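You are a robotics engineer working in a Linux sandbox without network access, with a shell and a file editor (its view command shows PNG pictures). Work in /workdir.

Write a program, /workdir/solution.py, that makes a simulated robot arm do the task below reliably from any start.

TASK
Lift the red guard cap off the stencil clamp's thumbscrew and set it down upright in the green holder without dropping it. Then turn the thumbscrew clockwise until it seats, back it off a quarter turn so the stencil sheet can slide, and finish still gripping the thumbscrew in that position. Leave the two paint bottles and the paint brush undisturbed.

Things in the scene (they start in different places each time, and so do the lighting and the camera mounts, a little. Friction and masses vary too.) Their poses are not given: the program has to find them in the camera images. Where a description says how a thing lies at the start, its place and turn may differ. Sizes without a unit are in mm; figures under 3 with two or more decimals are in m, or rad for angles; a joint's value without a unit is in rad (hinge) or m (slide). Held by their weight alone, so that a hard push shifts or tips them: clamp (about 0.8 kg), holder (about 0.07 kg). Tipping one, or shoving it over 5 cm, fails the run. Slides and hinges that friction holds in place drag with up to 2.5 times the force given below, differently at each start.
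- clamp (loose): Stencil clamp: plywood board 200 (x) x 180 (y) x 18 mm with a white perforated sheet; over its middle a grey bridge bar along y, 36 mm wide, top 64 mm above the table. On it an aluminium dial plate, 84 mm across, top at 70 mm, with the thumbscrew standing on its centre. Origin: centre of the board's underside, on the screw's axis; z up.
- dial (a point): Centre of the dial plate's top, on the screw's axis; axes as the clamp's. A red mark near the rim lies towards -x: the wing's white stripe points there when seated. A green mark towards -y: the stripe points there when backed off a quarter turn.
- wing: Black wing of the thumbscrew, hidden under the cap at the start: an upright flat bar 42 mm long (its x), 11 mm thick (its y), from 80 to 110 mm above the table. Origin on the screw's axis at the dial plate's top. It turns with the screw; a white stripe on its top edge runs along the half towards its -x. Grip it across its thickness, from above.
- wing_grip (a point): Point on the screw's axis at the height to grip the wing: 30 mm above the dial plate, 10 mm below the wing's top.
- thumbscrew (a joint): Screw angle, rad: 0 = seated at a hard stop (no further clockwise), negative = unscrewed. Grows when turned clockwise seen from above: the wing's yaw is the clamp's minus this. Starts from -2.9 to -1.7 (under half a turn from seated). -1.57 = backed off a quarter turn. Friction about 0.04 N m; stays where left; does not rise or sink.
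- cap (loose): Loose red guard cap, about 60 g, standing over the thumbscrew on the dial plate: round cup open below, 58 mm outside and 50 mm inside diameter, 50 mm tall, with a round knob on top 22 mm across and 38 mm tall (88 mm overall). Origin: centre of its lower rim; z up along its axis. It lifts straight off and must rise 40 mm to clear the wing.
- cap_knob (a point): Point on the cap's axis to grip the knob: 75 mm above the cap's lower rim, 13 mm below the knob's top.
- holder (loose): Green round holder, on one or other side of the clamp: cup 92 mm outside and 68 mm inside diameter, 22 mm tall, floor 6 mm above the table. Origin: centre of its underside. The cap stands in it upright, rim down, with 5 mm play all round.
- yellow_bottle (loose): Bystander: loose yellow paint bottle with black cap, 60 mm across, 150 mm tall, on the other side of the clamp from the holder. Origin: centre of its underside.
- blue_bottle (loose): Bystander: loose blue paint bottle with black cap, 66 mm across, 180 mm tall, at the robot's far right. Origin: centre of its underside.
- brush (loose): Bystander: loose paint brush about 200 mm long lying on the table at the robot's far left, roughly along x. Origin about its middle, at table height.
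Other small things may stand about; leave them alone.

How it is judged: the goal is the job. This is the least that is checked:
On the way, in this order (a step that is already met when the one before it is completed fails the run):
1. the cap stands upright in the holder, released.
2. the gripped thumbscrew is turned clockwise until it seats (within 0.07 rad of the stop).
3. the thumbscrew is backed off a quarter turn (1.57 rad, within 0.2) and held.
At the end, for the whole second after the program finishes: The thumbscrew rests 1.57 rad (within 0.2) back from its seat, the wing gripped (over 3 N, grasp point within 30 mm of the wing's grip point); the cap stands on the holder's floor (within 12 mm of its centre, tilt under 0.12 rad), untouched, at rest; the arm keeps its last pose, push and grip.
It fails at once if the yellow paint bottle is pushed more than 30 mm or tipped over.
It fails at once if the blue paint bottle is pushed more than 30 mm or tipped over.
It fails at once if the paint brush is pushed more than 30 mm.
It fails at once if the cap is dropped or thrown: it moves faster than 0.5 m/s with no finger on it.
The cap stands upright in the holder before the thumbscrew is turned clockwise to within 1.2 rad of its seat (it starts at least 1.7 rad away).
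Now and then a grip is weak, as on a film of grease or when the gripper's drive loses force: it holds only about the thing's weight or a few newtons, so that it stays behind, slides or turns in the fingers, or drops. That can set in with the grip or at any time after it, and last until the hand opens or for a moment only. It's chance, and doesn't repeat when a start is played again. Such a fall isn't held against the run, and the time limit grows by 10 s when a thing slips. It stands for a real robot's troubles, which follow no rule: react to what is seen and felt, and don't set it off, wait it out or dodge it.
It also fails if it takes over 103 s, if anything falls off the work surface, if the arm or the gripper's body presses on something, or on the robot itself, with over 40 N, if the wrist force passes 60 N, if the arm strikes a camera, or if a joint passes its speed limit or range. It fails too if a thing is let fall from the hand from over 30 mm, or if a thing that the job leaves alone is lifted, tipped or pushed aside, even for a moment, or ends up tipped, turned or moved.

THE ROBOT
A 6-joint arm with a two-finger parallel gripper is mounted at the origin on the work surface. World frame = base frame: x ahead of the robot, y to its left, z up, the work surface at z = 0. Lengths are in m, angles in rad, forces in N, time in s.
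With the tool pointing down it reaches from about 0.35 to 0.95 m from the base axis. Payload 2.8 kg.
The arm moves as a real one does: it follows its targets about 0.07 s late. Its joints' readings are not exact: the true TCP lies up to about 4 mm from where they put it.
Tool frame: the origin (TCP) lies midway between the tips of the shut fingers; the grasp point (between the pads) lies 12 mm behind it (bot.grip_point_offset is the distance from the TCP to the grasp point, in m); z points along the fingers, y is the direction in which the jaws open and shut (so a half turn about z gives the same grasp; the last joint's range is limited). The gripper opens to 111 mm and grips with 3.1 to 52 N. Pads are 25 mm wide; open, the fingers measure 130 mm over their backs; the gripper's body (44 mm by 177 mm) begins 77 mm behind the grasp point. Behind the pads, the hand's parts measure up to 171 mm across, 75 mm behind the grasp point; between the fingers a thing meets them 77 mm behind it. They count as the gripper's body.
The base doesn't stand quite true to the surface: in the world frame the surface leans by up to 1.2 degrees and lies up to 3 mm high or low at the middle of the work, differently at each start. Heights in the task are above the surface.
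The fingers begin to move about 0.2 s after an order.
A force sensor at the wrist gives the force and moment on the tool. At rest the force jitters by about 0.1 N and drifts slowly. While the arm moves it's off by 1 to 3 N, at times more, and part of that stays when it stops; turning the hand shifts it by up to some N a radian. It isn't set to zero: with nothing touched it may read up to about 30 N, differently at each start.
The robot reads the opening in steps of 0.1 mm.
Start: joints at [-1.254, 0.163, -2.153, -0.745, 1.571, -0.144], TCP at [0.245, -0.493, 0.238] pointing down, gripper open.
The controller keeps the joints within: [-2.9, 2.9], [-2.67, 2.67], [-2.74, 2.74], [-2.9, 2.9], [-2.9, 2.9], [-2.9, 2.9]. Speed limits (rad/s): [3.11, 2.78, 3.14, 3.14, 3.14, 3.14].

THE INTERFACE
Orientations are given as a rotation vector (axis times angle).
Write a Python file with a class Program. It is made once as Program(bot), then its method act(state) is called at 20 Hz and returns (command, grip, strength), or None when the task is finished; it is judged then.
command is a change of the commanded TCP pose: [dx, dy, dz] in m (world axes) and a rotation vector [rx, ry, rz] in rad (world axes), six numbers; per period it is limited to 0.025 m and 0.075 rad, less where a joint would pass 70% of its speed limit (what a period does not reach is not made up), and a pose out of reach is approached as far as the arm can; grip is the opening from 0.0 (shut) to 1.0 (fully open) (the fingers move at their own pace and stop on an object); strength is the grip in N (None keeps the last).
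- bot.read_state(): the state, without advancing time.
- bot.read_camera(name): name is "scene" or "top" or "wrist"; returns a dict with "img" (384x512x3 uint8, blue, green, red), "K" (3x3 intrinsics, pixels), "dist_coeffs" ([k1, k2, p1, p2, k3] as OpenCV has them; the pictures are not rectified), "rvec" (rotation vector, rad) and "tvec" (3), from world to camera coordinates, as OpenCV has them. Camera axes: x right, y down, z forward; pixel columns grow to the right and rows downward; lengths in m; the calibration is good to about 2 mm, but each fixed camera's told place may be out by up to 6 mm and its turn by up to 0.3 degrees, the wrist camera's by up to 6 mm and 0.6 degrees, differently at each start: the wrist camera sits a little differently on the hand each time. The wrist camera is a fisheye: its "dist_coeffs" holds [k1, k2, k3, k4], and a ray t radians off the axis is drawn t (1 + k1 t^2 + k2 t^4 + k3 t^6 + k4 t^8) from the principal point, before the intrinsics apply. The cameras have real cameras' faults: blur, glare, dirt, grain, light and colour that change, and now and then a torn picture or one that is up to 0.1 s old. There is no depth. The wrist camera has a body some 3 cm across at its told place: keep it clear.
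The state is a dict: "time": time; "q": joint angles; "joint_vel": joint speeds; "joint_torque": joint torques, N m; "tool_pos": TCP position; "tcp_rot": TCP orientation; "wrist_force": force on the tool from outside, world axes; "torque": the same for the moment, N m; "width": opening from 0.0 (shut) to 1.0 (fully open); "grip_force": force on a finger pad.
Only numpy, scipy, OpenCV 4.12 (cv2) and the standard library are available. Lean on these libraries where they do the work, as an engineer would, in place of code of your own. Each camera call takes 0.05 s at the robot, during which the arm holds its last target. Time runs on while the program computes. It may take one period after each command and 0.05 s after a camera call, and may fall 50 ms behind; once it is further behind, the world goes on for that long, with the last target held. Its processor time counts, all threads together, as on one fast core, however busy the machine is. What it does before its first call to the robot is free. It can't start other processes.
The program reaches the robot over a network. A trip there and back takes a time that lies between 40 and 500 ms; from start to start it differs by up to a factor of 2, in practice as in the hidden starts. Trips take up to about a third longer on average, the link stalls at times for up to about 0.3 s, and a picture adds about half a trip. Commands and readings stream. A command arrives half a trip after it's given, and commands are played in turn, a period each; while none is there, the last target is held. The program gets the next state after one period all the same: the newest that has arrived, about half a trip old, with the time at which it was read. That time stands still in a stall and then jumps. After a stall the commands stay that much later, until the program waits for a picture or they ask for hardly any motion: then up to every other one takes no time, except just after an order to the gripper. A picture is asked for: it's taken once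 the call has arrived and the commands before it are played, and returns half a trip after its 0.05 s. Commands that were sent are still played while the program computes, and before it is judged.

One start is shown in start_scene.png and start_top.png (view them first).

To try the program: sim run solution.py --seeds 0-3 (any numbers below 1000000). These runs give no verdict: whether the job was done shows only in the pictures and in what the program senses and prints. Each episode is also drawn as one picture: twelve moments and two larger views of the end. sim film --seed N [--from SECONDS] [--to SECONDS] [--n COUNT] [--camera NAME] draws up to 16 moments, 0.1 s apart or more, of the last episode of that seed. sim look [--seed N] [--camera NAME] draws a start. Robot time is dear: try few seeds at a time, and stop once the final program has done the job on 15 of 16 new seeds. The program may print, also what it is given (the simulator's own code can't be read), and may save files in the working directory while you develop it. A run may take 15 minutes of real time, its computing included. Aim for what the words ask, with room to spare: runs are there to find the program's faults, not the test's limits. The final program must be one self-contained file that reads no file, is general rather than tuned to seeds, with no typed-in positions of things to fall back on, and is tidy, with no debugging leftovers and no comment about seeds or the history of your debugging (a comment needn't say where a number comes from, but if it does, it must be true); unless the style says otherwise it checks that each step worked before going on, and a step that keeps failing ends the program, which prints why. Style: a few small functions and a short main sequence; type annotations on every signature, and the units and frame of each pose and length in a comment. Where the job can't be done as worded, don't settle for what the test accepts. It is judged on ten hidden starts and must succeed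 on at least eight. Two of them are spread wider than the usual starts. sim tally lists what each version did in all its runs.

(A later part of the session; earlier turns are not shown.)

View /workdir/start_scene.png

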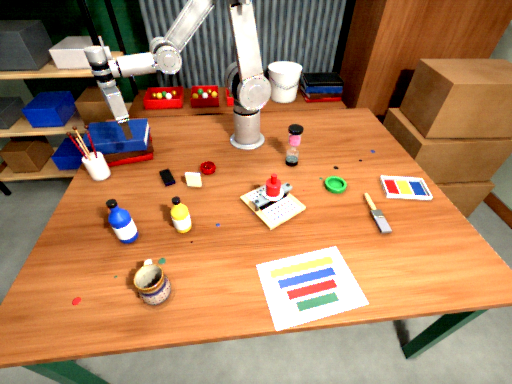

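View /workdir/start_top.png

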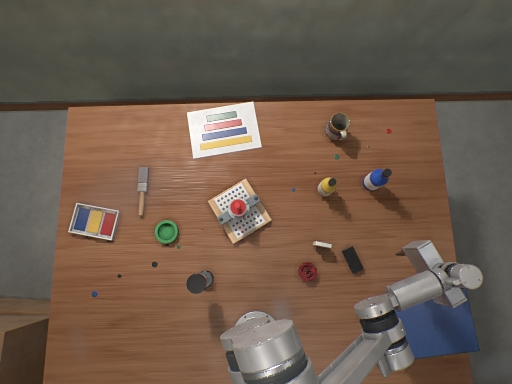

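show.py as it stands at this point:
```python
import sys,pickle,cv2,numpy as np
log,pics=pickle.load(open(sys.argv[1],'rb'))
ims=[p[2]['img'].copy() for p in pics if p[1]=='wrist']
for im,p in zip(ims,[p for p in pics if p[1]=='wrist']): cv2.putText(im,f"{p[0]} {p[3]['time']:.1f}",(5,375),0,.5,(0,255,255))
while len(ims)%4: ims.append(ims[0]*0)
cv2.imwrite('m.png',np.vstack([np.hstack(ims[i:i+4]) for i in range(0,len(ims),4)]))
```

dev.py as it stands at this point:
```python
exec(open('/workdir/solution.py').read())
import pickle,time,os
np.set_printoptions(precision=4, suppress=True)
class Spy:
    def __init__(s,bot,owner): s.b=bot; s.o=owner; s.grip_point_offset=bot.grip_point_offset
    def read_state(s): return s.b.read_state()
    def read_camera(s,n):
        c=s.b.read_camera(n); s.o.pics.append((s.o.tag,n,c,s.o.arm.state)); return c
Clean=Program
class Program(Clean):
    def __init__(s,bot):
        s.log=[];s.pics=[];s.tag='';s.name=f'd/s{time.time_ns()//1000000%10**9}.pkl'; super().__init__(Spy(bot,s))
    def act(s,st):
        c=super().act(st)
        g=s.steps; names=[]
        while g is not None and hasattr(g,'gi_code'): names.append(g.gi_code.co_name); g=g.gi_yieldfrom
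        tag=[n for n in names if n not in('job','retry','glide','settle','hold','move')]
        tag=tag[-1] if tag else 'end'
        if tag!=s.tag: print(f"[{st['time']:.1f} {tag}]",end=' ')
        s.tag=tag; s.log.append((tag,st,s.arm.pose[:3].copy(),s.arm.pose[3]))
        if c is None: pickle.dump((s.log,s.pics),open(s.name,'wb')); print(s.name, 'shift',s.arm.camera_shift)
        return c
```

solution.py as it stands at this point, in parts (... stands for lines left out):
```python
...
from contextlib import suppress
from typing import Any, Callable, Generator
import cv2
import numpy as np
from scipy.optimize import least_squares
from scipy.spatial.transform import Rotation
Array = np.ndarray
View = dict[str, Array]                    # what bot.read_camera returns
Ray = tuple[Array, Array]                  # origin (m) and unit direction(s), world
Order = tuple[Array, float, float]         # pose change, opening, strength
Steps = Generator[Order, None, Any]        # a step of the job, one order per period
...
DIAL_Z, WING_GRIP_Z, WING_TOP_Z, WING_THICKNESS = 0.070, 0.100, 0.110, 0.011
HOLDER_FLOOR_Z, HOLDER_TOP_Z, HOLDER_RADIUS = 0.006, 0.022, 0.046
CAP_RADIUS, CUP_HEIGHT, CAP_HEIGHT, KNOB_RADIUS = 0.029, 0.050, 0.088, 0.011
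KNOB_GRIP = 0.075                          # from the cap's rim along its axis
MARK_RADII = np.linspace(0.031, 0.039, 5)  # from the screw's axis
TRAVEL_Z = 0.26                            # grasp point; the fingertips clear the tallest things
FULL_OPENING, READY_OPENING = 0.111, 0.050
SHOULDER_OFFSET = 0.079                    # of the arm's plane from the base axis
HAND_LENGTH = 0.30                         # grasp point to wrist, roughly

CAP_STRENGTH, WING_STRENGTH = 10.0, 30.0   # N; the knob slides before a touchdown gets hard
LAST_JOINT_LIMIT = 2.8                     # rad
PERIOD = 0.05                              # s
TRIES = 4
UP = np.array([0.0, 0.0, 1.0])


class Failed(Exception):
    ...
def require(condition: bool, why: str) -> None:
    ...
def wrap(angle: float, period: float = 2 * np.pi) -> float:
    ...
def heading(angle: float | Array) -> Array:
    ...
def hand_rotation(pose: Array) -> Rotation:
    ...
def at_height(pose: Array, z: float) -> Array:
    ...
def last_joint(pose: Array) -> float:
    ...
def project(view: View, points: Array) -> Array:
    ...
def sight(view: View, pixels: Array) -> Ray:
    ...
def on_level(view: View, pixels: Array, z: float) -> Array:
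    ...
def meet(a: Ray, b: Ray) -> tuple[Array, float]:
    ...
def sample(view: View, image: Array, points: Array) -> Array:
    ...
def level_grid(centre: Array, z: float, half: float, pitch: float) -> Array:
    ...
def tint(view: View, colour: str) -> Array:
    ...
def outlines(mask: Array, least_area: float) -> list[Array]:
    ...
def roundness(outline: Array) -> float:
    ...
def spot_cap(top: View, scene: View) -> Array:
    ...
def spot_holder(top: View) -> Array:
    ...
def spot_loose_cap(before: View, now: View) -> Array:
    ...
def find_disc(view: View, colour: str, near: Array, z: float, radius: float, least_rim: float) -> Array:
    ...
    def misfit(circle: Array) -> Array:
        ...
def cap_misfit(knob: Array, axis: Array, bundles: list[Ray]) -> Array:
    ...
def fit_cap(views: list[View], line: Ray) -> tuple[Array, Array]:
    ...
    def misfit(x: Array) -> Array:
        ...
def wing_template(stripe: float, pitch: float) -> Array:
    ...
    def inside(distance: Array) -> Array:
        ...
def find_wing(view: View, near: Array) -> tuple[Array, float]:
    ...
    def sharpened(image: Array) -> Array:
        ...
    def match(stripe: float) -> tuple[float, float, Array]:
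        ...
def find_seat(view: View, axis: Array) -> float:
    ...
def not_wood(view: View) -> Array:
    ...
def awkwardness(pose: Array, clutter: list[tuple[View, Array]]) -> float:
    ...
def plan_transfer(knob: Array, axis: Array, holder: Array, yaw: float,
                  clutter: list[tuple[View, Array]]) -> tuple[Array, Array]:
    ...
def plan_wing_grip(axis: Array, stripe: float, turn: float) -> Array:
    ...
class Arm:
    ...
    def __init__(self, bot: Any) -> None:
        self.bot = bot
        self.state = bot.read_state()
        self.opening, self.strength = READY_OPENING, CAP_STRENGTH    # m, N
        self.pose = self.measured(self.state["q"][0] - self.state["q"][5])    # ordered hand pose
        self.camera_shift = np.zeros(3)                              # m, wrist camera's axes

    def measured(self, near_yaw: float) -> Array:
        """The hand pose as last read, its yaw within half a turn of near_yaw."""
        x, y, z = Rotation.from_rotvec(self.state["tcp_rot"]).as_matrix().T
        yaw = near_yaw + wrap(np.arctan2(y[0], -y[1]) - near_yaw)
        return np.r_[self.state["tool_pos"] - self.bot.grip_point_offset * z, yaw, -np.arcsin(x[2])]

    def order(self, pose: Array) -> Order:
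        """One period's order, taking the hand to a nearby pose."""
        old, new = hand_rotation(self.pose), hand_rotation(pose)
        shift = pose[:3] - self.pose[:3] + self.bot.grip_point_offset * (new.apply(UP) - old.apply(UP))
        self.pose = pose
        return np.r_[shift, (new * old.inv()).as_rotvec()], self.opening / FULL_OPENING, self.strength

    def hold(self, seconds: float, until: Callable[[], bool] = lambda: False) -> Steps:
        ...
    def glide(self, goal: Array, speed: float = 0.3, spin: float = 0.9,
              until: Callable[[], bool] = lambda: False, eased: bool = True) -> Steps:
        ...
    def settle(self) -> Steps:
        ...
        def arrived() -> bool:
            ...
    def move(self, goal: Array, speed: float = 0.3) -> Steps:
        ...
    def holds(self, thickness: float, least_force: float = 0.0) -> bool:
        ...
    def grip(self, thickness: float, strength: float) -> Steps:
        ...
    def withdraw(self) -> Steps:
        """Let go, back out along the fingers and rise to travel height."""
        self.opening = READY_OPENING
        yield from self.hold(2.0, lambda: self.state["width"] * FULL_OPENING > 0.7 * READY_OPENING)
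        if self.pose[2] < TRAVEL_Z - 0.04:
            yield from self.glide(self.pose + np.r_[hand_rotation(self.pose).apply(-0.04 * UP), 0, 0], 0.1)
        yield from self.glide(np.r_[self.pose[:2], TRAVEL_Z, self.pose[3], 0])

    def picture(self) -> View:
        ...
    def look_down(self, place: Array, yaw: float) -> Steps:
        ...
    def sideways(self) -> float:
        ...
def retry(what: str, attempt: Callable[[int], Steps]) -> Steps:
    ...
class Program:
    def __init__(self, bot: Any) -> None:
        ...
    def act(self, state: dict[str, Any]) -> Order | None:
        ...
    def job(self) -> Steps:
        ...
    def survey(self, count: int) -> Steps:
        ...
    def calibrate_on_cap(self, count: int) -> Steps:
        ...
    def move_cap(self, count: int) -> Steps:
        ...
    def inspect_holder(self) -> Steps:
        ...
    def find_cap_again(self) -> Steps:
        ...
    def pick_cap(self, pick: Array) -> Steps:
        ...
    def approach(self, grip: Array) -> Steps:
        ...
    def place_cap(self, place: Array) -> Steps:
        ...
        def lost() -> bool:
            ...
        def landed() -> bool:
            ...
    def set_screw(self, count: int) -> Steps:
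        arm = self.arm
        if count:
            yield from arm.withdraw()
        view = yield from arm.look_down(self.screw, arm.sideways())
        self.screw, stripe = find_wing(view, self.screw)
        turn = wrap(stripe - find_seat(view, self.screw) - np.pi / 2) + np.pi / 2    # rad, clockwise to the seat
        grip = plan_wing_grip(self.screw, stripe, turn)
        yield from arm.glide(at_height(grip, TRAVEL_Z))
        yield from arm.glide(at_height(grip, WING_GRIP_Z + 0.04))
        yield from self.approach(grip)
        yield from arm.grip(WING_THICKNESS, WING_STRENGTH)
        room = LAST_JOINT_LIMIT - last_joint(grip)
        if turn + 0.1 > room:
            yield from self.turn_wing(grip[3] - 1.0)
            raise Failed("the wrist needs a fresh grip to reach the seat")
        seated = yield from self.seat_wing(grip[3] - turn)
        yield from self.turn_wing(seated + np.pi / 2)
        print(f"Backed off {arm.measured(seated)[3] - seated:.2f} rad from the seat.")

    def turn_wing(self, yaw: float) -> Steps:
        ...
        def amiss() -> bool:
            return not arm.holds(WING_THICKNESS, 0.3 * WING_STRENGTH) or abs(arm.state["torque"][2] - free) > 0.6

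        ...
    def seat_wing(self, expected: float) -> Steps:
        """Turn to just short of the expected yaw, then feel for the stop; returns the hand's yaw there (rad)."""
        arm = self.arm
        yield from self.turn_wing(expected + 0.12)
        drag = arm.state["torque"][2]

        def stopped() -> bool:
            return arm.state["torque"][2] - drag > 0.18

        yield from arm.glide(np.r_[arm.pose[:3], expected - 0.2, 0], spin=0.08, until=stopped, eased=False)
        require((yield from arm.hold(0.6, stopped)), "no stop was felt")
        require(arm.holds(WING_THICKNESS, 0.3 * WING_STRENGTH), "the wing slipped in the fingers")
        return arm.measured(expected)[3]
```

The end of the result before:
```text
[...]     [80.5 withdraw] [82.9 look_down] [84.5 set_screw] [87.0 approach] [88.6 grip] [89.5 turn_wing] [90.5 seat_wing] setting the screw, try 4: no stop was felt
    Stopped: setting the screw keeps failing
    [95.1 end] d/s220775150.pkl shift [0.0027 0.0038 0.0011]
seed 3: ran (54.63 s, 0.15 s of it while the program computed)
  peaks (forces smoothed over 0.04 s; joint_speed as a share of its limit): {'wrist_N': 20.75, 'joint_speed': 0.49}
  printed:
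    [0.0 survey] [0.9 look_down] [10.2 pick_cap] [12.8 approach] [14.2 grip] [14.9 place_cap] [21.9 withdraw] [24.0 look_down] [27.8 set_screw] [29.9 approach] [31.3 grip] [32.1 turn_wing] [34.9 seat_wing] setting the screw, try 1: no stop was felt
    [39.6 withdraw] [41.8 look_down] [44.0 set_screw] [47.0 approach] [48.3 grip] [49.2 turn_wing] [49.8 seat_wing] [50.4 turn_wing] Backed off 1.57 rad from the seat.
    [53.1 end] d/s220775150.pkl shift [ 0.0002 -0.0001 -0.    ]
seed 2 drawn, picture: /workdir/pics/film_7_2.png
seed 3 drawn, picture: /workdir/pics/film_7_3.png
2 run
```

```bash
cd /workdir; sed -i "s|s.name=f'd/s{time.time_ns()//1000000%10\*\*9}.pkl'|s.name=f'd/s{time.time_ns()//10**9%10**5}_{os.urandom(2).hex()}.pkl'|" dev.py; cat > lg2.py <<'E'
import sys,pickle,numpy as np
np.set_printoptions(precision=4, suppress=True, linewidth=200)
log,pics=pickle.load(open(sys.argv[1],'rb')); t0,t1,k=map(float,sys.argv[2:5])
for tag,st,p,y in log[::int(k)]:
    if t0<=st['time']<=t1: print(tag,f"{st['time']:.2f} yaw {y:.3f} {st['q'][0]-st['q'][5]:.3f} q6 {st['q'][5]:.2f}",np.round(1000*(st['tool_pos']-p+[0,0,.0115]),1),round(p[2],3),st['wrist_force'].round(1),st['torque'].round(2),f"jt {st['joint_torque'][5]:.2f} {st['width']*111:.1f} {st['grip_force']:.1f}")
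E
python3 lg2.py d/s220775150.pkl 31 48 3; python3 show.py d/s220775150.pkl
```

View /workdir/m.png

```text
set_screw 31.53 yaw -1.558 -1.571 q6 1.29 [-0.3 -0.1  0.2] 0.26 [ -0.8  -4.6 -15.5] [ 0.01 -0.24  0.06] jt -0.72 50.0 0.0
set_screw 31.65 yaw -1.521 -1.571 q6 1.29 [-0.5  0.6  0.2] 0.26 [ -0.6  -4.5 -15.5] [ 0.01 -0.24  0.06] jt -0.70 50.0 0.0
set_screw 31.80 yaw -1.460 -1.571 q6 1.29 [-0.9  2.   0.2] 0.26 [ -0.6  -4.6 -15.5] [ 0.01 -0.25  0.07] jt -0.80 50.0 0.0
set_screw 31.93 yaw -1.375 -1.560 q6 1.28 [-1.4  3.9  0.2] 0.26 [ -0.8  -4.2 -15.5] [ 0.01 -0.25  0.07] jt -0.87 50.0 0.0
set_screw 32.12 yaw -1.268 -1.514 q6 1.23 [-1.4  5.2  0.6] 0.26 [ -1.2  -4.9 -16. ] [ 0.03 -0.24  0.07] jt -0.70 50.0 0.0
set_screw 32.24 yaw -1.141 -1.465 q6 1.18 [-2.   7.   0.3] 0.26 [ -1.   -4.4 -15.2] [ 0.04 -0.25  0.06] jt -1.03 50.0 0.0
set_screw 32.43 yaw -0.994 -1.362 q6 1.07 [-2.6  8.1  0.1] 0.26 [ -1.2  -4.3 -15.8] [ 0.07 -0.24  0.06] jt -0.85 50.0 0.0
set_screw 32.57 yaw -0.831 -1.266 q6 0.97 [-3.2  9.7 -0.2] 0.26 [ -0.5  -4.3 -15.6] [ 0.08 -0.25  0.05] jt -0.94 50.0 0.0
set_screw 32.71 yaw -0.653 -1.146 q6 0.84 [-3.9 11.1 -0.5] 0.26 [ -0.9  -3.9 -15.3] [ 0.11 -0.23  0.06] jt -1.06 50.0 0.0
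set_screw 32.88 yaw -0.462 -1.033 q6 0.72 [-4.7 12.8 -0.9] 0.26 [ -1.2  -3.6 -16.3] [ 0.14 -0.22  0.03] jt -1.89 50.0 0.0
set_screw 33.02 yaw -0.263 -0.902 q6 0.58 [-5.4 14.7 -1. ] 0.26 [ -0.2  -3.6 -15.2] [ 0.16 -0.19  0.04] jt -1.01 50.0 0.0
set_screw 33.14 yaw -0.056 -0.760 q6 0.44 [-6.2 16.2 -1.4] 0.26 [ -0.6  -3.9 -15.8] [ 0.18 -0.19  0.03] jt -1.13 50.0 0.0
set_screw 33.33 yaw 0.154 -0.524 q6 0.19 [-6.3 15.6 -1.7] 0.26 [ -0.5  -2.2 -15.7] [ 0.21 -0.14  0.03] jt -1.06 50.0 0.0
set_screw 33.43 yaw 0.365 -0.394 q6 0.05 [-6.7 17.4 -1.6] 0.26 [  0.2  -3.  -14.8] [ 0.24 -0.12  0.01] jt -1.03 50.0 0.0
set_screw 33.63 yaw 0.575 -0.123 q6 -0.23 [-6.4 15.9 -1.6] 0.26 [ -1.2  -2.1 -15.8] [ 0.25 -0.06  0.  ] jt -1.04 50.0 0.0
set_screw 33.77 yaw 0.779 0.063 q6 -0.43 [-6.4 16.5 -1.6] 0.26 [ -1.6  -3.3 -15.5] [ 0.25 -0.01 -0.01] jt -1.09 50.0 0.0
set_screw 33.90 yaw 0.976 0.251 q6 -0.63 [-6.5 16.7 -1.6] 0.26 [ -2.   -2.7 -15.8] [ 0.24  0.02 -0.02] jt -1.04 50.0 0.0
set_screw 34.02 yaw 1.163 0.415 q6 -0.80 [-6.7 17.1 -1.6] 0.26 [ -1.8  -2.3 -15.8] [ 0.24  0.05 -0.02] jt -1.06 50.0 0.0
set_screw 34.22 yaw 1.336 0.691 q6 -1.09 [-6.  14.8 -1.6] 0.26 [ -0.8  -1.6 -15.7] [ 0.21  0.12 -0.04] jt -0.96 50.0 0.0
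set_screw 34.38 yaw 1.494 0.903 q6 -1.31 [-5.7 13.7 -1.6] 0.26 [ -2.2  -2.  -14.6] [ 0.18  0.14 -0.03] jt -0.91 50.0 0.0
set_screw 34.47 yaw 1.635 1.020 q6 -1.43 [-5.8 14.2 -1.6] 0.26 [ -1.7  -2.2 -16.1] [ 0.16  0.17 -0.04] jt -0.98 50.0 0.0
set_screw 34.67 yaw 1.755 1.262 q6 -1.68 [-5.1 11.4 -1.7] 0.26 [ -1.6  -2.  -16.1] [ 0.11  0.2  -0.04] jt -0.95 50.0 0.0
set_screw 34.80 yaw 1.855 1.403 q6 -1.83 [-4.8 10.5 -1.7] 0.26 [ -0.7  -2.9 -14.8] [ 0.07  0.2  -0.04] jt -1.17 50.0 0.0
set_screw 34.94 yaw 1.932 1.544 q6 -1.98 [-4.4  9.1 -1.7] 0.26 [ -3.3  -2.2 -15.2] [ 0.04  0.22 -0.05] jt -0.86 50.0 0.0
set_screw 35.10 yaw 1.986 1.684 q6 -2.12 [-3.9  7.1 -1.7] 0.26 [ -2.6  -2.8 -15.8] [ 0.01  0.22 -0.03] jt -0.82 50.0 0.0
set_screw 35.26 yaw 2.014 1.802 q6 -2.25 [-3.4  5.1 -1.7] 0.26 [ -2.1  -3.1 -15.5] [-0.02  0.21 -0.03] jt -0.76 50.0 0.0
set_screw 35.43 yaw 2.020 1.905 q6 -2.35 [-2.8  2.9 -0.8] 0.259 [ -3.   -1.7 -15.3] [-0.04  0.2  -0.04] jt -0.74 50.0 0.0
set_screw 35.54 yaw 2.020 1.952 q6 -2.40 [-2.5  1.8 12.3] 0.246 [ -2.9  -2.2 -15.5] [-0.05  0.2  -0.03] jt -0.71 50.0 0.0
set_screw 35.70 yaw 2.020 1.999 q6 -2.45 [-1.9  0.6 38.1] 0.221 [ -3.   -2.9 -15.8] [-0.06  0.19 -0.02] jt -0.63 50.0 0.0
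set_screw 35.86 yaw 2.020 2.018 q6 -2.47 [-0.8 -0.2 70.1] 0.19 [ -2.4  -2.6 -15.1] [-0.07  0.2  -0.02] jt -0.74 50.0 0.0
set_screw 36.02 yaw 2.020 2.020 q6 -2.47 [ 3.8 -2.5 98.9] 0.161 [ -2.2  -2.9 -13.5] [-0.07  0.16 -0.01] jt -0.71 50.0 0.0
set_screw 36.17 yaw 2.020 2.020 q6 -2.47 [ 4.4 -2.7 97.8] 0.144 [ -2.8  -1.4 -15. ] [-0.05  0.21 -0.03] jt -0.68 50.0 0.0
approach 36.33 yaw 2.020 2.020 q6 -2.47 [ 4.5 -2.8 69.8] 0.14 [ -3.3  -2.  -14.7] [-0.05  0.2  -0.03] jt -0.69 50.0 0.0
approach 36.48 yaw 2.020 2.020 q6 -2.47 [ 4.1 -2.6 40.8] 0.137 [ -2.3  -4.2 -16.3] [-0.06  0.2  -0.04] jt -0.78 50.0 0.0
approach 36.59 yaw 2.020 2.020 q6 -2.47 [ 3.3 -2.2 26. ] 0.13 [ -2.4  -2.4 -16.1] [-0.06  0.2  -0.03] jt -0.67 50.0 0.0
approach 36.78 yaw 2.020 2.020 q6 -2.47 [ 1.8 -1.5 17.3] 0.121 [ -2.4  -2.6 -16.1] [-0.06  0.2  -0.03] jt -0.72 50.0 0.0
approach 36.93 yaw 2.020 2.020 q6 -2.47 [ 2.1 -1.4 27.2] 0.113 [ -2.8  -2.9 -15.4] [-0.06  0.2  -0.03] jt -0.63 50.0 0.0
approach 37.06 yaw 2.020 2.020 q6 -2.47 [ 2.6 -1.7 33.3] 0.105 [ -2.   -1.9 -15.1] [-0.06  0.2  -0.02] jt -0.61 50.0 0.0
approach 37.23 yaw 2.020 2.020 q6 -2.47 [ 0.9 -0.8 25.6] 0.101 [ -2.8  -2.4 -16.3] [-0.06  0.2  -0.02] jt -0.62 50.0 0.0
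approach 37.38 yaw 2.020 2.020 q6 -2.47 [ 0.2 -0.5 16.3] 0.1 [ -2.8  -1.7 -15.5] [-0.07  0.2  -0.02] jt -0.64 50.0 0.0
approach 37.52 yaw 2.020 2.020 q6 -2.47 [ 0.1 -0.4  8.3] 0.1 [ -3.3  -2.8 -15.1] [-0.06  0.19 -0.03] jt -0.57 50.0 0.0
approach 37.59 yaw 2.020 2.020 q6 -2.47 [-0.1 -0.4  5.2] 0.1 [ -2.4  -3.6 -14.9] [-0.05  0.19 -0.03] jt -0.53 50.0 0.0
grip 37.83 yaw 2.020 2.020 q6 -2.47 [-0.2 -0.3 -0. ] 0.1 [ -2.4  -2.8 -15.4] [-0.06  0.2  -0.03] jt -0.43 50.0 0.0
grip 37.98 yaw 2.020 2.020 q6 -2.47 [-0.1 -0.4  0.1] 0.1 [ -2.6  -2.9 -15.1] [-0.06  0.19 -0.03] jt -0.54 50.0 0.0
grip 38.13 yaw 2.020 2.020 q6 -2.47 [-0.1 -0.4  0.1] 0.1 [ -2.6  -2.9 -15.1] [-0.06  0.2  -0.03] jt -0.43 50.0 0.0
grip 38.18 yaw 2.020 2.020 q6 -2.47 [-0.1 -0.4  0.1] 0.1 [ -2.6  -3.  -15.2] [-0.06  0.2  -0.03] jt -0.43 50.0 0.0
grip 38.42 yaw 2.020 2.020 q6 -2.47 [-0.1 -0.4  0.1] 0.1 [ -2.5  -2.9 -15.1] [-0.06  0.2  -0.04] jt -0.36 44.2 0.0
grip 38.53 yaw 2.020 2.020 q6 -2.47 [-0.1 -0.4  0.1] 0.1 [ -2.6  -3.  -15.2] [-0.07  0.19 -0.03] jt -0.29 31.6 0.0
grip 38.68 yaw 2.020 2.020 q6 -2.47 [-0.1 -0.4  0.1] 0.1 [ -2.7  -2.9 -15.2] [-0.06  0.2  -0.03] jt -0.32 13.3 0.0
turn_wing 38.88 yaw 2.009 2.020 q6 -2.47 [-0.1 -0.3  0.1] 0.1 [ -3.3  -4.5 -13.1] [-0.34  0.28  0.  ] jt -0.31 10.9 30.0
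turn_wing 39.02 yaw 1.975 2.020 q6 -2.47 [-0.1 -0.3  0.1] 0.1 [ -3.3  -4.5 -13.1] [-0.35  0.28  0.02] jt -0.17 10.9 30.0
turn_wing 39.18 yaw 1.920 2.020 q6 -2.47 [-0.  -0.3  0.2] 0.1 [ -2.5  -2.4 -22.1] [ 0.02  0.1  -0.01] jt -0.09 10.9 29.9
turn_wing 39.33 yaw 1.845 2.013 q6 -2.47 [ 0.  -0.3  0.4] 0.1 [ -2.7  -3.  -23.1] [ 0.01  0.15 -0.02] jt 0.76 10.9 29.9
turn_wing 39.47 yaw 1.750 1.986 q6 -2.44 [ 0.1 -0.3  0.5] 0.1 [ -2.5  -2.7 -23.4] [-0.05  0.19 -0.03] jt 0.82 10.9 29.9
turn_wing 39.60 yaw 1.638 1.943 q6 -2.40 [ 0.1 -0.3  0.5] 0.1 [ -3.3  -2.8 -23.4] [-0.02  0.2  -0.03] jt 0.82 10.9 29.9
turn_wing 39.76 yaw 1.511 1.870 q6 -2.32 [ 0.1 -0.3  0.5] 0.1 [ -2.6  -1.9 -23.5] [-0.01  0.2  -0.03] jt 0.88 10.9 29.9
turn_wing 39.92 yaw 1.370 1.771 q6 -2.22 [ 0.1 -0.3  0.5] 0.1 [ -3.2  -2.5 -22.8] [ 0.02  0.19 -0.03] jt 0.92 10.9 29.9
turn_wing 40.08 yaw 1.220 1.663 q6 -2.12 [ 0.1 -0.3  0.5] 0.1 [ -3.3  -2.8 -22.7] [ 0.04  0.22 -0.04] jt 0.86 10.9 29.9
turn_wing 40.23 yaw 1.062 1.538 q6 -1.99 [-0.5 -0.   0.2] 0.1 [ -2.5  -2.5 -22.6] [ 0.16  0.25 -0.02] jt 0.99 10.9 29.9
turn_wing 40.35 yaw 0.899 1.425 q6 -1.88 [-0.6  0.   0.2] 0.1 [ -2.3  -2.3 -22.6] [ 0.15  0.28 -0.  ] jt 1.06 10.9 29.9
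turn_wing 40.52 yaw 0.735 1.252 q6 -1.71 [-0.6  0.   0.2] 0.1 [ -3.   -1.8 -21.7] [ 0.22  0.31 -0.  ] jt 0.92 10.9 30.0
turn_wing 40.68 yaw 0.572 1.087 q6 -1.54 [-0.6  0.   0.2] 0.1 [ -1.6  -1.4 -21.2] [0.31 0.34 0.01] jt 1.01 10.9 30.0
turn_wing 40.83 yaw 0.414 0.929 q6 -1.38 [-0.6  0.   0.2] 0.1 [ -1.8  -2.1 -21.1] [ 0.37  0.36 -0.07] jt -0.09 10.9 30.0
turn_wing 40.94 yaw 0.263 0.832 q6 -1.29 [-0.6  0.   0.2] 0.1 [ -1.9  -1.9 -21.6] [0.41 0.38 0.05] jt 1.06 10.9 30.0
turn_wing 41.11 yaw 0.123 0.652 q6 -1.11 [-0.3 -0.2  0.6] 0.1 [ -2.2  -2.4 -21.5] [0.37 0.35 0.04] jt 0.96 10.9 30.0
turn_wing 41.27 yaw -0.004 0.474 q6 -0.93 [-0.2 -0.2  0.7] 0.1 [ -1.6  -3.  -20.7] [0.44 0.33 0.04] jt 0.97 10.9 30.0
turn_wing 41.42 yaw -0.116 0.328 q6 -0.78 [-0.1 -0.3  0.8] 0.1 [ -2.5  -2.7 -21.6] [0.48 0.29 0.05] jt 0.96 10.9 30.0
turn_wing 41.55 yaw -0.211 0.199 q6 -0.65 [ 0.  -0.3  0.9] 0.1 [ -0.8  -4.4 -20.5] [0.51 0.26 0.05] jt 0.92 10.9 30.0
turn_wing 41.69 yaw -0.287 0.071 q6 -0.53 [-0.3 -0.2  0.8] 0.1 [ -1.2  -3.1 -20.6] [0.49 0.26 0.08] jt 0.91 10.9 30.0
turn_wing 41.88 yaw -0.342 -0.081 q6 -0.37 [-0.6 -0.   0.7] 0.1 [ -1.8  -2.7 -21.3] [0.58 0.22 0.07] jt 0.86 10.9 30.0
turn_wing 42.00 yaw -0.375 -0.161 q6 -0.29 [-0.6  0.   0.6] 0.1 [ -1.4  -2.5 -20. ] [0.62 0.16 0.08] jt 0.90 10.9 30.0
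turn_wing 42.18 yaw -0.386 -0.263 q6 -0.19 [-0.6  0.   0.6] 0.1 [ -0.5  -2.3 -20.8] [0.69 0.14 0.07] jt 0.83 10.9 30.0
turn_wing 42.30 yaw -0.386 -0.313 q6 -0.14 [-0.6  0.   0.7] 0.1 [ -1.   -2.7 -19.8] [0.69 0.12 0.09] jt 0.82 10.9 30.0
turn_wing 42.48 yaw -0.386 -0.366 q6 -0.09 [-0.4 -0.1  0.8] 0.1 [ -1.   -3.  -20.9] [0.65 0.15 0.1 ] jt 0.79 10.9 30.0
turn_wing 42.62 yaw -0.386 -0.384 q6 -0.07 [-0.  -0.3  1.2] 0.1 [ -0.9  -3.1 -21.1] [0.59 0.08 0.08] jt 0.77 10.9 30.0
seat_wing 42.73 yaw -0.398 -0.386 q6 -0.07 [ 0.1 -0.3  1.3] 0.1 [ -1.   -2.9 -21. ] [0.57 0.09 0.08] jt 0.79 10.9 30.0
seat_wing 42.91 yaw -0.410 -0.387 q6 -0.07 [ 0.1 -0.5  1.4] 0.1 [ -0.7  -2.6 -21.1] [0.64 0.01 0.05] jt 0.70 10.9 30.0
seat_wing 43.08 yaw -0.422 -0.388 q6 -0.07 [ 0.1 -0.6  1.4] 0.1 [ -0.8  -2.6 -21.2] [ 0.66 -0.02  0.05] jt 0.89 10.9 30.0
seat_wing 43.20 yaw -0.434 -0.396 q6 -0.06 [ 0.1 -0.7  1.4] 0.1 [ -0.9  -3.3 -20.5] [0.52 0.04 0.09] jt 0.85 10.9 30.0
seat_wing 43.38 yaw -0.445 -0.410 q6 -0.04 [-0.4 -0.7  0.6] 0.1 [ -0.2  -4.1 -19.2] [0.45 0.07 0.1 ] jt 0.82 10.9 30.0
seat_wing 43.47 yaw -0.457 -0.417 q6 -0.04 [-0.4 -0.7  0.5] 0.1 [ -0.4  -4.1 -18.2] [0.45 0.06 0.1 ] jt 0.82 10.9 30.0
seat_wing 43.68 yaw -0.469 -0.433 q6 -0.02 [-0.4 -0.7  0.5] 0.1 [ -0.9  -4.2 -18.3] [0.4  0.05 0.1 ] jt 0.85 10.9 30.0
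seat_wing 43.80 yaw -0.481 -0.442 q6 -0.01 [-0.4 -0.7  0.5] 0.1 [ -0.3  -4.2 -18.2] [0.4  0.05 0.1 ] jt 0.92 10.9 30.0
seat_wing 43.94 yaw -0.493 -0.454 q6 -0.00 [-0.4 -0.7  0.5] 0.1 [ -0.5  -4.8 -18.7] [0.41 0.05 0.1 ] jt 0.83 10.9 30.0
seat_wing 44.12 yaw -0.505 -0.465 q6 0.01 [-0.4 -0.7  0.5] 0.1 [ -0.4  -4.8 -18.7] [0.43 0.05 0.1 ] jt 0.73 10.9 30.0
seat_wing 44.27 yaw -0.517 -0.472 q6 0.02 [-0.4 -0.7  0.5] 0.1 [ -0.6  -4.4 -18.5] [0.43 0.04 0.09] jt 0.83 10.9 30.0
seat_wing 44.43 yaw -0.528 -0.485 q6 0.03 [-0.4 -0.7  0.5] 0.1 [ -0.9  -4.4 -18.4] [0.43 0.04 0.1 ] jt 0.85 10.9 30.0
seat_wing 44.57 yaw -0.540 -0.495 q6 0.04 [-0.4 -0.7  0.5] 0.1 [ -0.9  -4.5 -18.5] [0.43 0.05 0.1 ] jt 0.75 10.9 30.0
seat_wing 44.72 yaw -0.552 -0.507 q6 0.05 [-0.4 -0.7  0.5] 0.1 [ -0.4  -4.4 -18.5] [0.45 0.04 0.09] jt 0.89 10.9 30.0
seat_wing 44.88 yaw -0.564 -0.520 q6 0.07 [-0.4 -0.7  0.5] 0.1 [ -1.1  -4.4 -18.2] [0.45 0.03 0.1 ] jt 0.75 10.9 30.0
seat_wing 45.02 yaw -0.576 -0.531 q6 0.08 [-0.4 -0.6  0.5] 0.1 [ -0.9  -4.7 -18.6] [0.44 0.04 0.1 ] jt 0.82 10.9 30.0
seat_wing 45.17 yaw -0.588 -0.543 q6 0.09 [-0.4 -0.5  0.5] 0.1 [ -0.8  -4.2 -18.7] [0.46 0.03 0.1 ] jt 0.67 10.9 30.0
seat_wing 45.33 yaw -0.599 -0.556 q6 0.10 [-0.3 -0.5  0.5] 0.1 [ -2.   -3.8 -19.3] [0.55 0.15 0.1 ] jt 0.78 10.9 30.0
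seat_wing 45.43 yaw -0.611 -0.563 q6 0.11 [ 0.2 -0.5  0.7] 0.1 [ -1.1  -3.5 -19.7] [0.54 0.07 0.11] jt 0.82 10.9 30.0
seat_wing 45.58 yaw -0.623 -0.574 q6 0.12 [ 0.4 -0.3  0.7] 0.1 [ -0.8  -4.5 -19.9] [0.43 0.03 0.1 ] jt 0.73 10.9 30.0
seat_wing 45.77 yaw -0.635 -0.589 q6 0.14 [ 0.4 -0.3  0.7] 0.1 [ -0.7  -4.3 -19.9] [0.43 0.03 0.12] jt 0.92 10.9 30.0
seat_wing 45.92 yaw -0.647 -0.601 q6 0.15 [ 0.4 -0.3  0.7] 0.1 [ -1.1  -4.3 -19.9] [0.43 0.03 0.1 ] jt 0.95 10.9 30.0
seat_wing 46.08 yaw -0.659 -0.614 q6 0.16 [ 0.4 -0.3  0.7] 0.1 [ -0.7  -4.4 -19.6] [0.43 0.03 0.12] jt 0.75 10.9 30.0
seat_wing 46.19 yaw -0.671 -0.623 q6 0.17 [ 0.4 -0.3  0.7] 0.1 [ -0.7  -4.1 -19.5] [0.44 0.03 0.1 ] jt 0.91 10.9 30.0
seat_wing 46.33 yaw -0.682 -0.633 q6 0.18 [ 0.4 -0.3  0.7] 0.1 [ -0.8  -4.2 -20.1] [0.44 0.03 0.12] jt 0.79 10.9 30.0
seat_wing 46.52 yaw -0.694 -0.648 q6 0.20 [ 0.3 -0.3  0.5] 0.1 [ -0.9  -4.7 -19.2] [0.4  0.03 0.11] jt 0.82 10.9 30.0
seat_wing 46.65 yaw -0.706 -0.659 q6 0.21 [ 0.2 -0.2  0.3] 0.1 [ -0.8  -4.3 -19.2] [0.48 0.02 0.1 ] jt 0.79 10.9 30.0
seat_wing 46.75 yaw -0.706 -0.667 q6 0.21 [ 0.2 -0.2  0.3] 0.1 [ -1.2  -4.4 -18.8] [0.48 0.03 0.11] jt 0.85 10.9 30.0
seat_wing 46.98 yaw -0.706 -0.685 q6 0.23 [ 0.2 -0.2  0.3] 0.1 [ -0.7  -4.7 -18.7] [0.51 0.02 0.12] jt 0.87 10.9 30.0
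seat_wing 47.12 yaw -0.706 -0.696 q6 0.24 [ 0.2 -0.2  0.3] 0.1 [ -0.9  -4.4 -19.1] [0.49 0.02 0.12] jt 0.91 10.9 30.0
seat_wing 47.27 yaw -0.706 -0.705 q6 0.25 [ 0.2 -0.2  0.3] 0.1 [ -1.   -4.5 -18.8] [0.5  0.02 0.12] jt 0.80 10.9 30.0
withdraw 47.43 yaw -0.706 -0.706 q6 0.25 [ 0.2 -0.2  0.3] 0.1 [ -0.8  -4.5 -18.7] [0.5  0.01 0.1 ] jt 0.74 10.9 30.0
withdraw 47.58 yaw -0.706 -0.706 q6 0.25 [ 0.2 -0.2  0.3] 0.1 [ -0.9  -4.5 -18.7] [0.49 0.02 0.12] jt 0.69 10.9 30.0
withdraw 47.73 yaw -0.706 -0.706 q6 0.25 [ 0.2 -0.2  0.3] 0.1 [ -0.8  -4.5 -18.6] [0.49 0.01 0.11] jt 0.77 10.9 30.0
withdraw 47.88 yaw -0.706 -0.706 q6 0.25 [ 0.3 -0.3  0.4] 0.1 [ -0.7  -3.4 -15.6] [ 0.18 -0.14  0.03] jt 0.76 12.9 0.0
withdraw 48.00 yaw -0.706 -0.706 q6 0.25 [ 0.5 -0.4  0.6] 0.1 [ -0.1  -3.4 -15.5] [ 0.2  -0.17  0.03] jt 0.66 26.2 0.0
```

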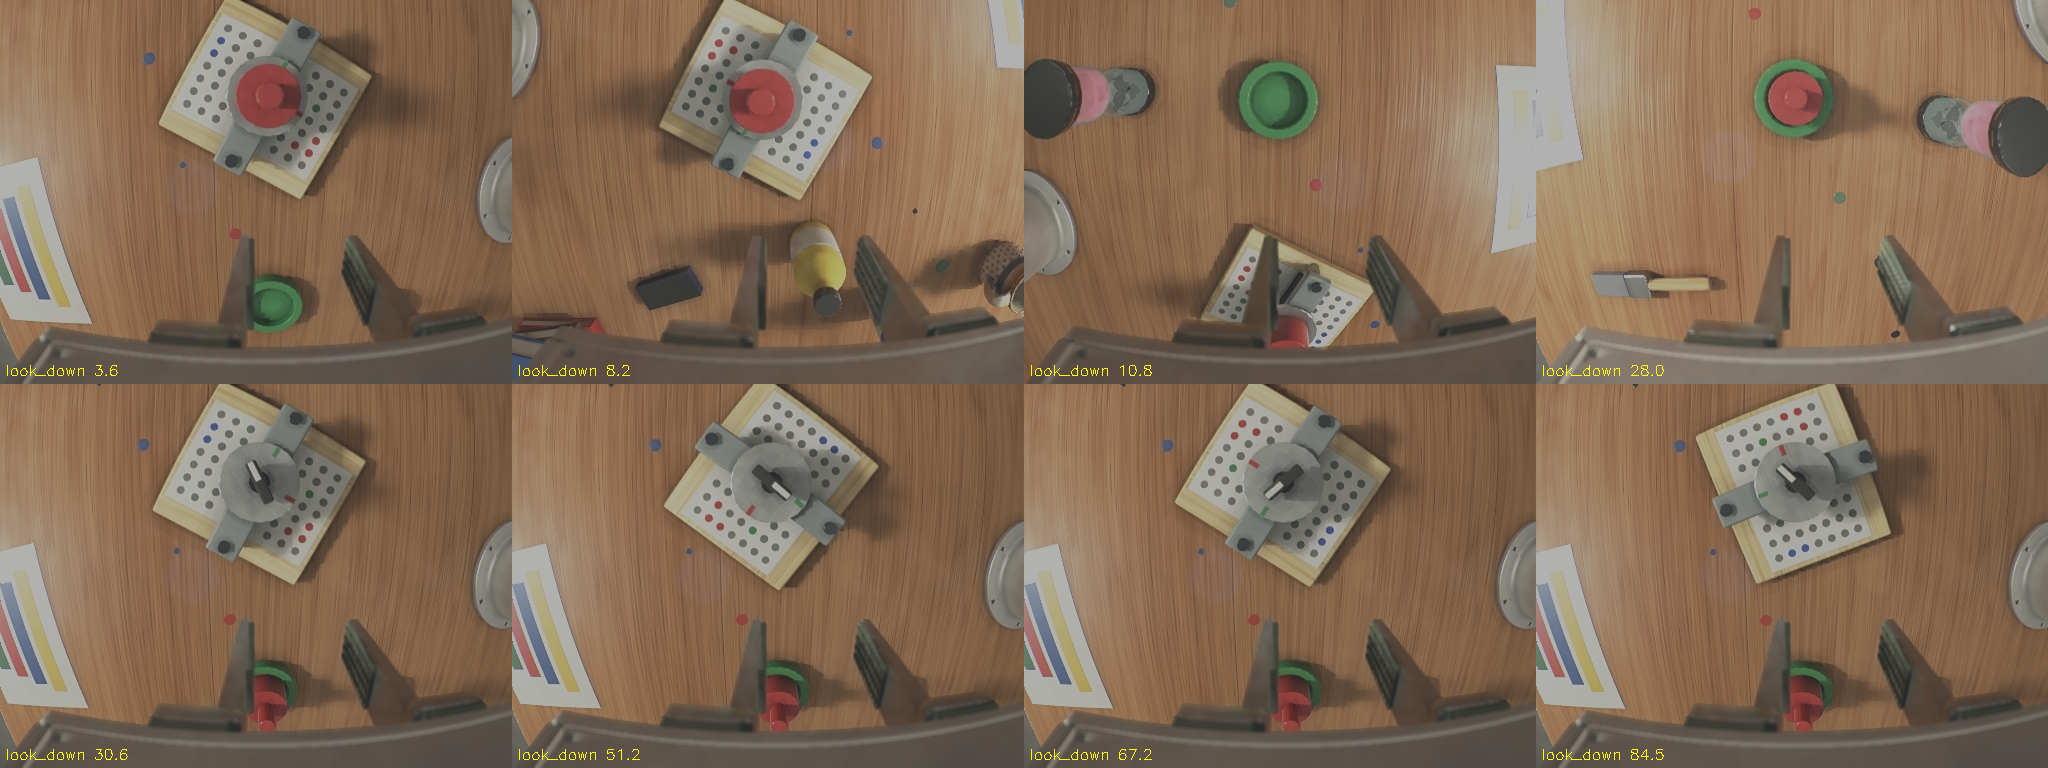

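```bash
cd /workdir; python3 - <<'E'
s=open('solution.py').read()
s=s.replace('''CAP_STRENGTH, WING_STRENGTH = 10.0, 30.0   # N; the knob slides before a touchdown gets hard
''','''CAP_STRENGTH, WING_STRENGTH = 10.0, 20.0   # N; the knob slides before a touchdown gets hard
PRESS = 9.0                                # N down on the wing, so that the loose clamp stays put
PRESS_GAIN = 0.00012                       # m/s for each N of error
''')
s=s.replace('''        self.camera_shift = np.zeros(3)   ''','''        self.unloaded: float | None = None                           # N, force reading along z; set while pressing
        self.camera_shift = np.zeros(3)   ''')
s=s.replace('''        """One period's order, taking the hand to a nearby pose."""
''','''        """One period's order, taking the hand to a nearby pose; while pressing, force sets its height."""
        if self.unloaded is not None:
            pose = at_height(pose, self.pose[2] + PRESS_GAIN * PERIOD * (self.pressure() - PRESS))
''')
s=s.replace('''    def order(self''','''    def pressure(self) -> float:
        """How hard (N) the hand presses down."""
        return self.state["wrist_force"][2] - self.unloaded

    def order(self''')
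s=s.replace('''        self.opening = READY_OPENING
        yield''','''        self.opening, self.unloaded = READY_OPENING, None
        yield''')
s=s.replace('''        yield from arm.grip(WING_THICKNESS, WING_STRENGTH)
''','''        yield from self.grip_wing()
''')
s=s.replace('''        print(f"Backed off {arm.measured(seated)[3] - seated:.2f} rad from the seat.")
''','''        seat = find_seat(arm.picture(), self.screw)
        backed_off = wrap(stripe + arm.measured(seated)[3] - grip[3] - seat)
        require(abs(backed_off - np.pi / 2) < 0.15, f"the dial shows {backed_off:.2f} rad from the seat")
        require(not (yield from arm.hold(0.5, self.wing_loose)), "the grip on the wing went weak")
        print(f"Done: the dial shows the screw backed off by {backed_off:.2f} rad.")

    def wing_loose(self) -> bool:
        return not self.arm.holds(WING_THICKNESS, 0.4 * WING_STRENGTH)

    def grip_wing(self) -> Steps:
        """Close on the wing and lean on it."""
        arm, unloaded = self.arm, self.arm.state["wrist_force"][2]
        yield from arm.grip(WING_THICKNESS, WING_STRENGTH)
        yield from arm.glide(at_height(arm.pose, arm.pose[2] - 0.001))
        arm.unloaded = unloaded
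        require((yield from arm.hold(3.0, lambda: arm.pressure() > PRESS / 3)), "the fingers slide down the wing")
''')
s=s.replace("return not arm.holds(WING_THICKNESS, 0.3 * WING_STRENGTH) or abs","return self.wing_loose() or abs")
s=s.replace("require(arm.holds(WING_THICKNESS, 0.3 * WING_STRENGTH), ","require(not self.wing_loose(), ")
open('solution.py','w').write(s)
E
sim run dev.py --seeds 2-3
```

```text
seed 2: ran (51.66 s, 0.07 s of it while the program computed)
  peaks (forces smoothed over 0.04 s; joint_speed as a share of its limit): {'wrist_N': 20.98, 'joint_speed': 0.51}
  printed:
    [0.0 survey] [1.1 look_down] [10.8 pick_cap] [14.4 approach] [15.9 grip] [16.7 place_cap] [24.3 withdraw] [26.6 look_down] [31.4 set_screw] [36.9 approach] [38.5 grip] [39.4 grip_wing] [40.3 turn_wing] [44.2 seat_wing] [46.2 turn_wing] [49.0 set_screw] Done: the dial shows the screw backed off by 1.60 rad.
    [50.0 end] d/s20880_53c2.pkl shift [0.0027 0.0038 0.0011]
seed 3: ran (43.3 s, 0.07 s of it while the program computed)
  peaks (forces smoothed over 0.04 s; joint_speed as a share of its limit): {'wrist_N': 20.75, 'joint_speed': 0.49}
  printed:
    [0.0 survey] [0.9 look_down] [10.2 pick_cap] [12.8 approach] [14.2 grip] [14.9 place_cap] [21.9 withdraw] [24.0 look_down] [27.8 set_screw] [29.9 approach] [31.4 grip] [32.1 grip_wing] [33.0 turn_wing] [35.8 seat_wing] [38.1 turn_wing] [40.9 set_screw] Done: the dial shows the screw backed off by 1.56 rad.
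    [41.8 end] d/s20880_6e33.pkl shift [ 0.0002 -0.0001 -0.    ]
seed 2 drawn, picture: /workdir/pics/film_9_2.png
seed 3 drawn, picture: /workdir/pics/film_9_3.png
2 run
```

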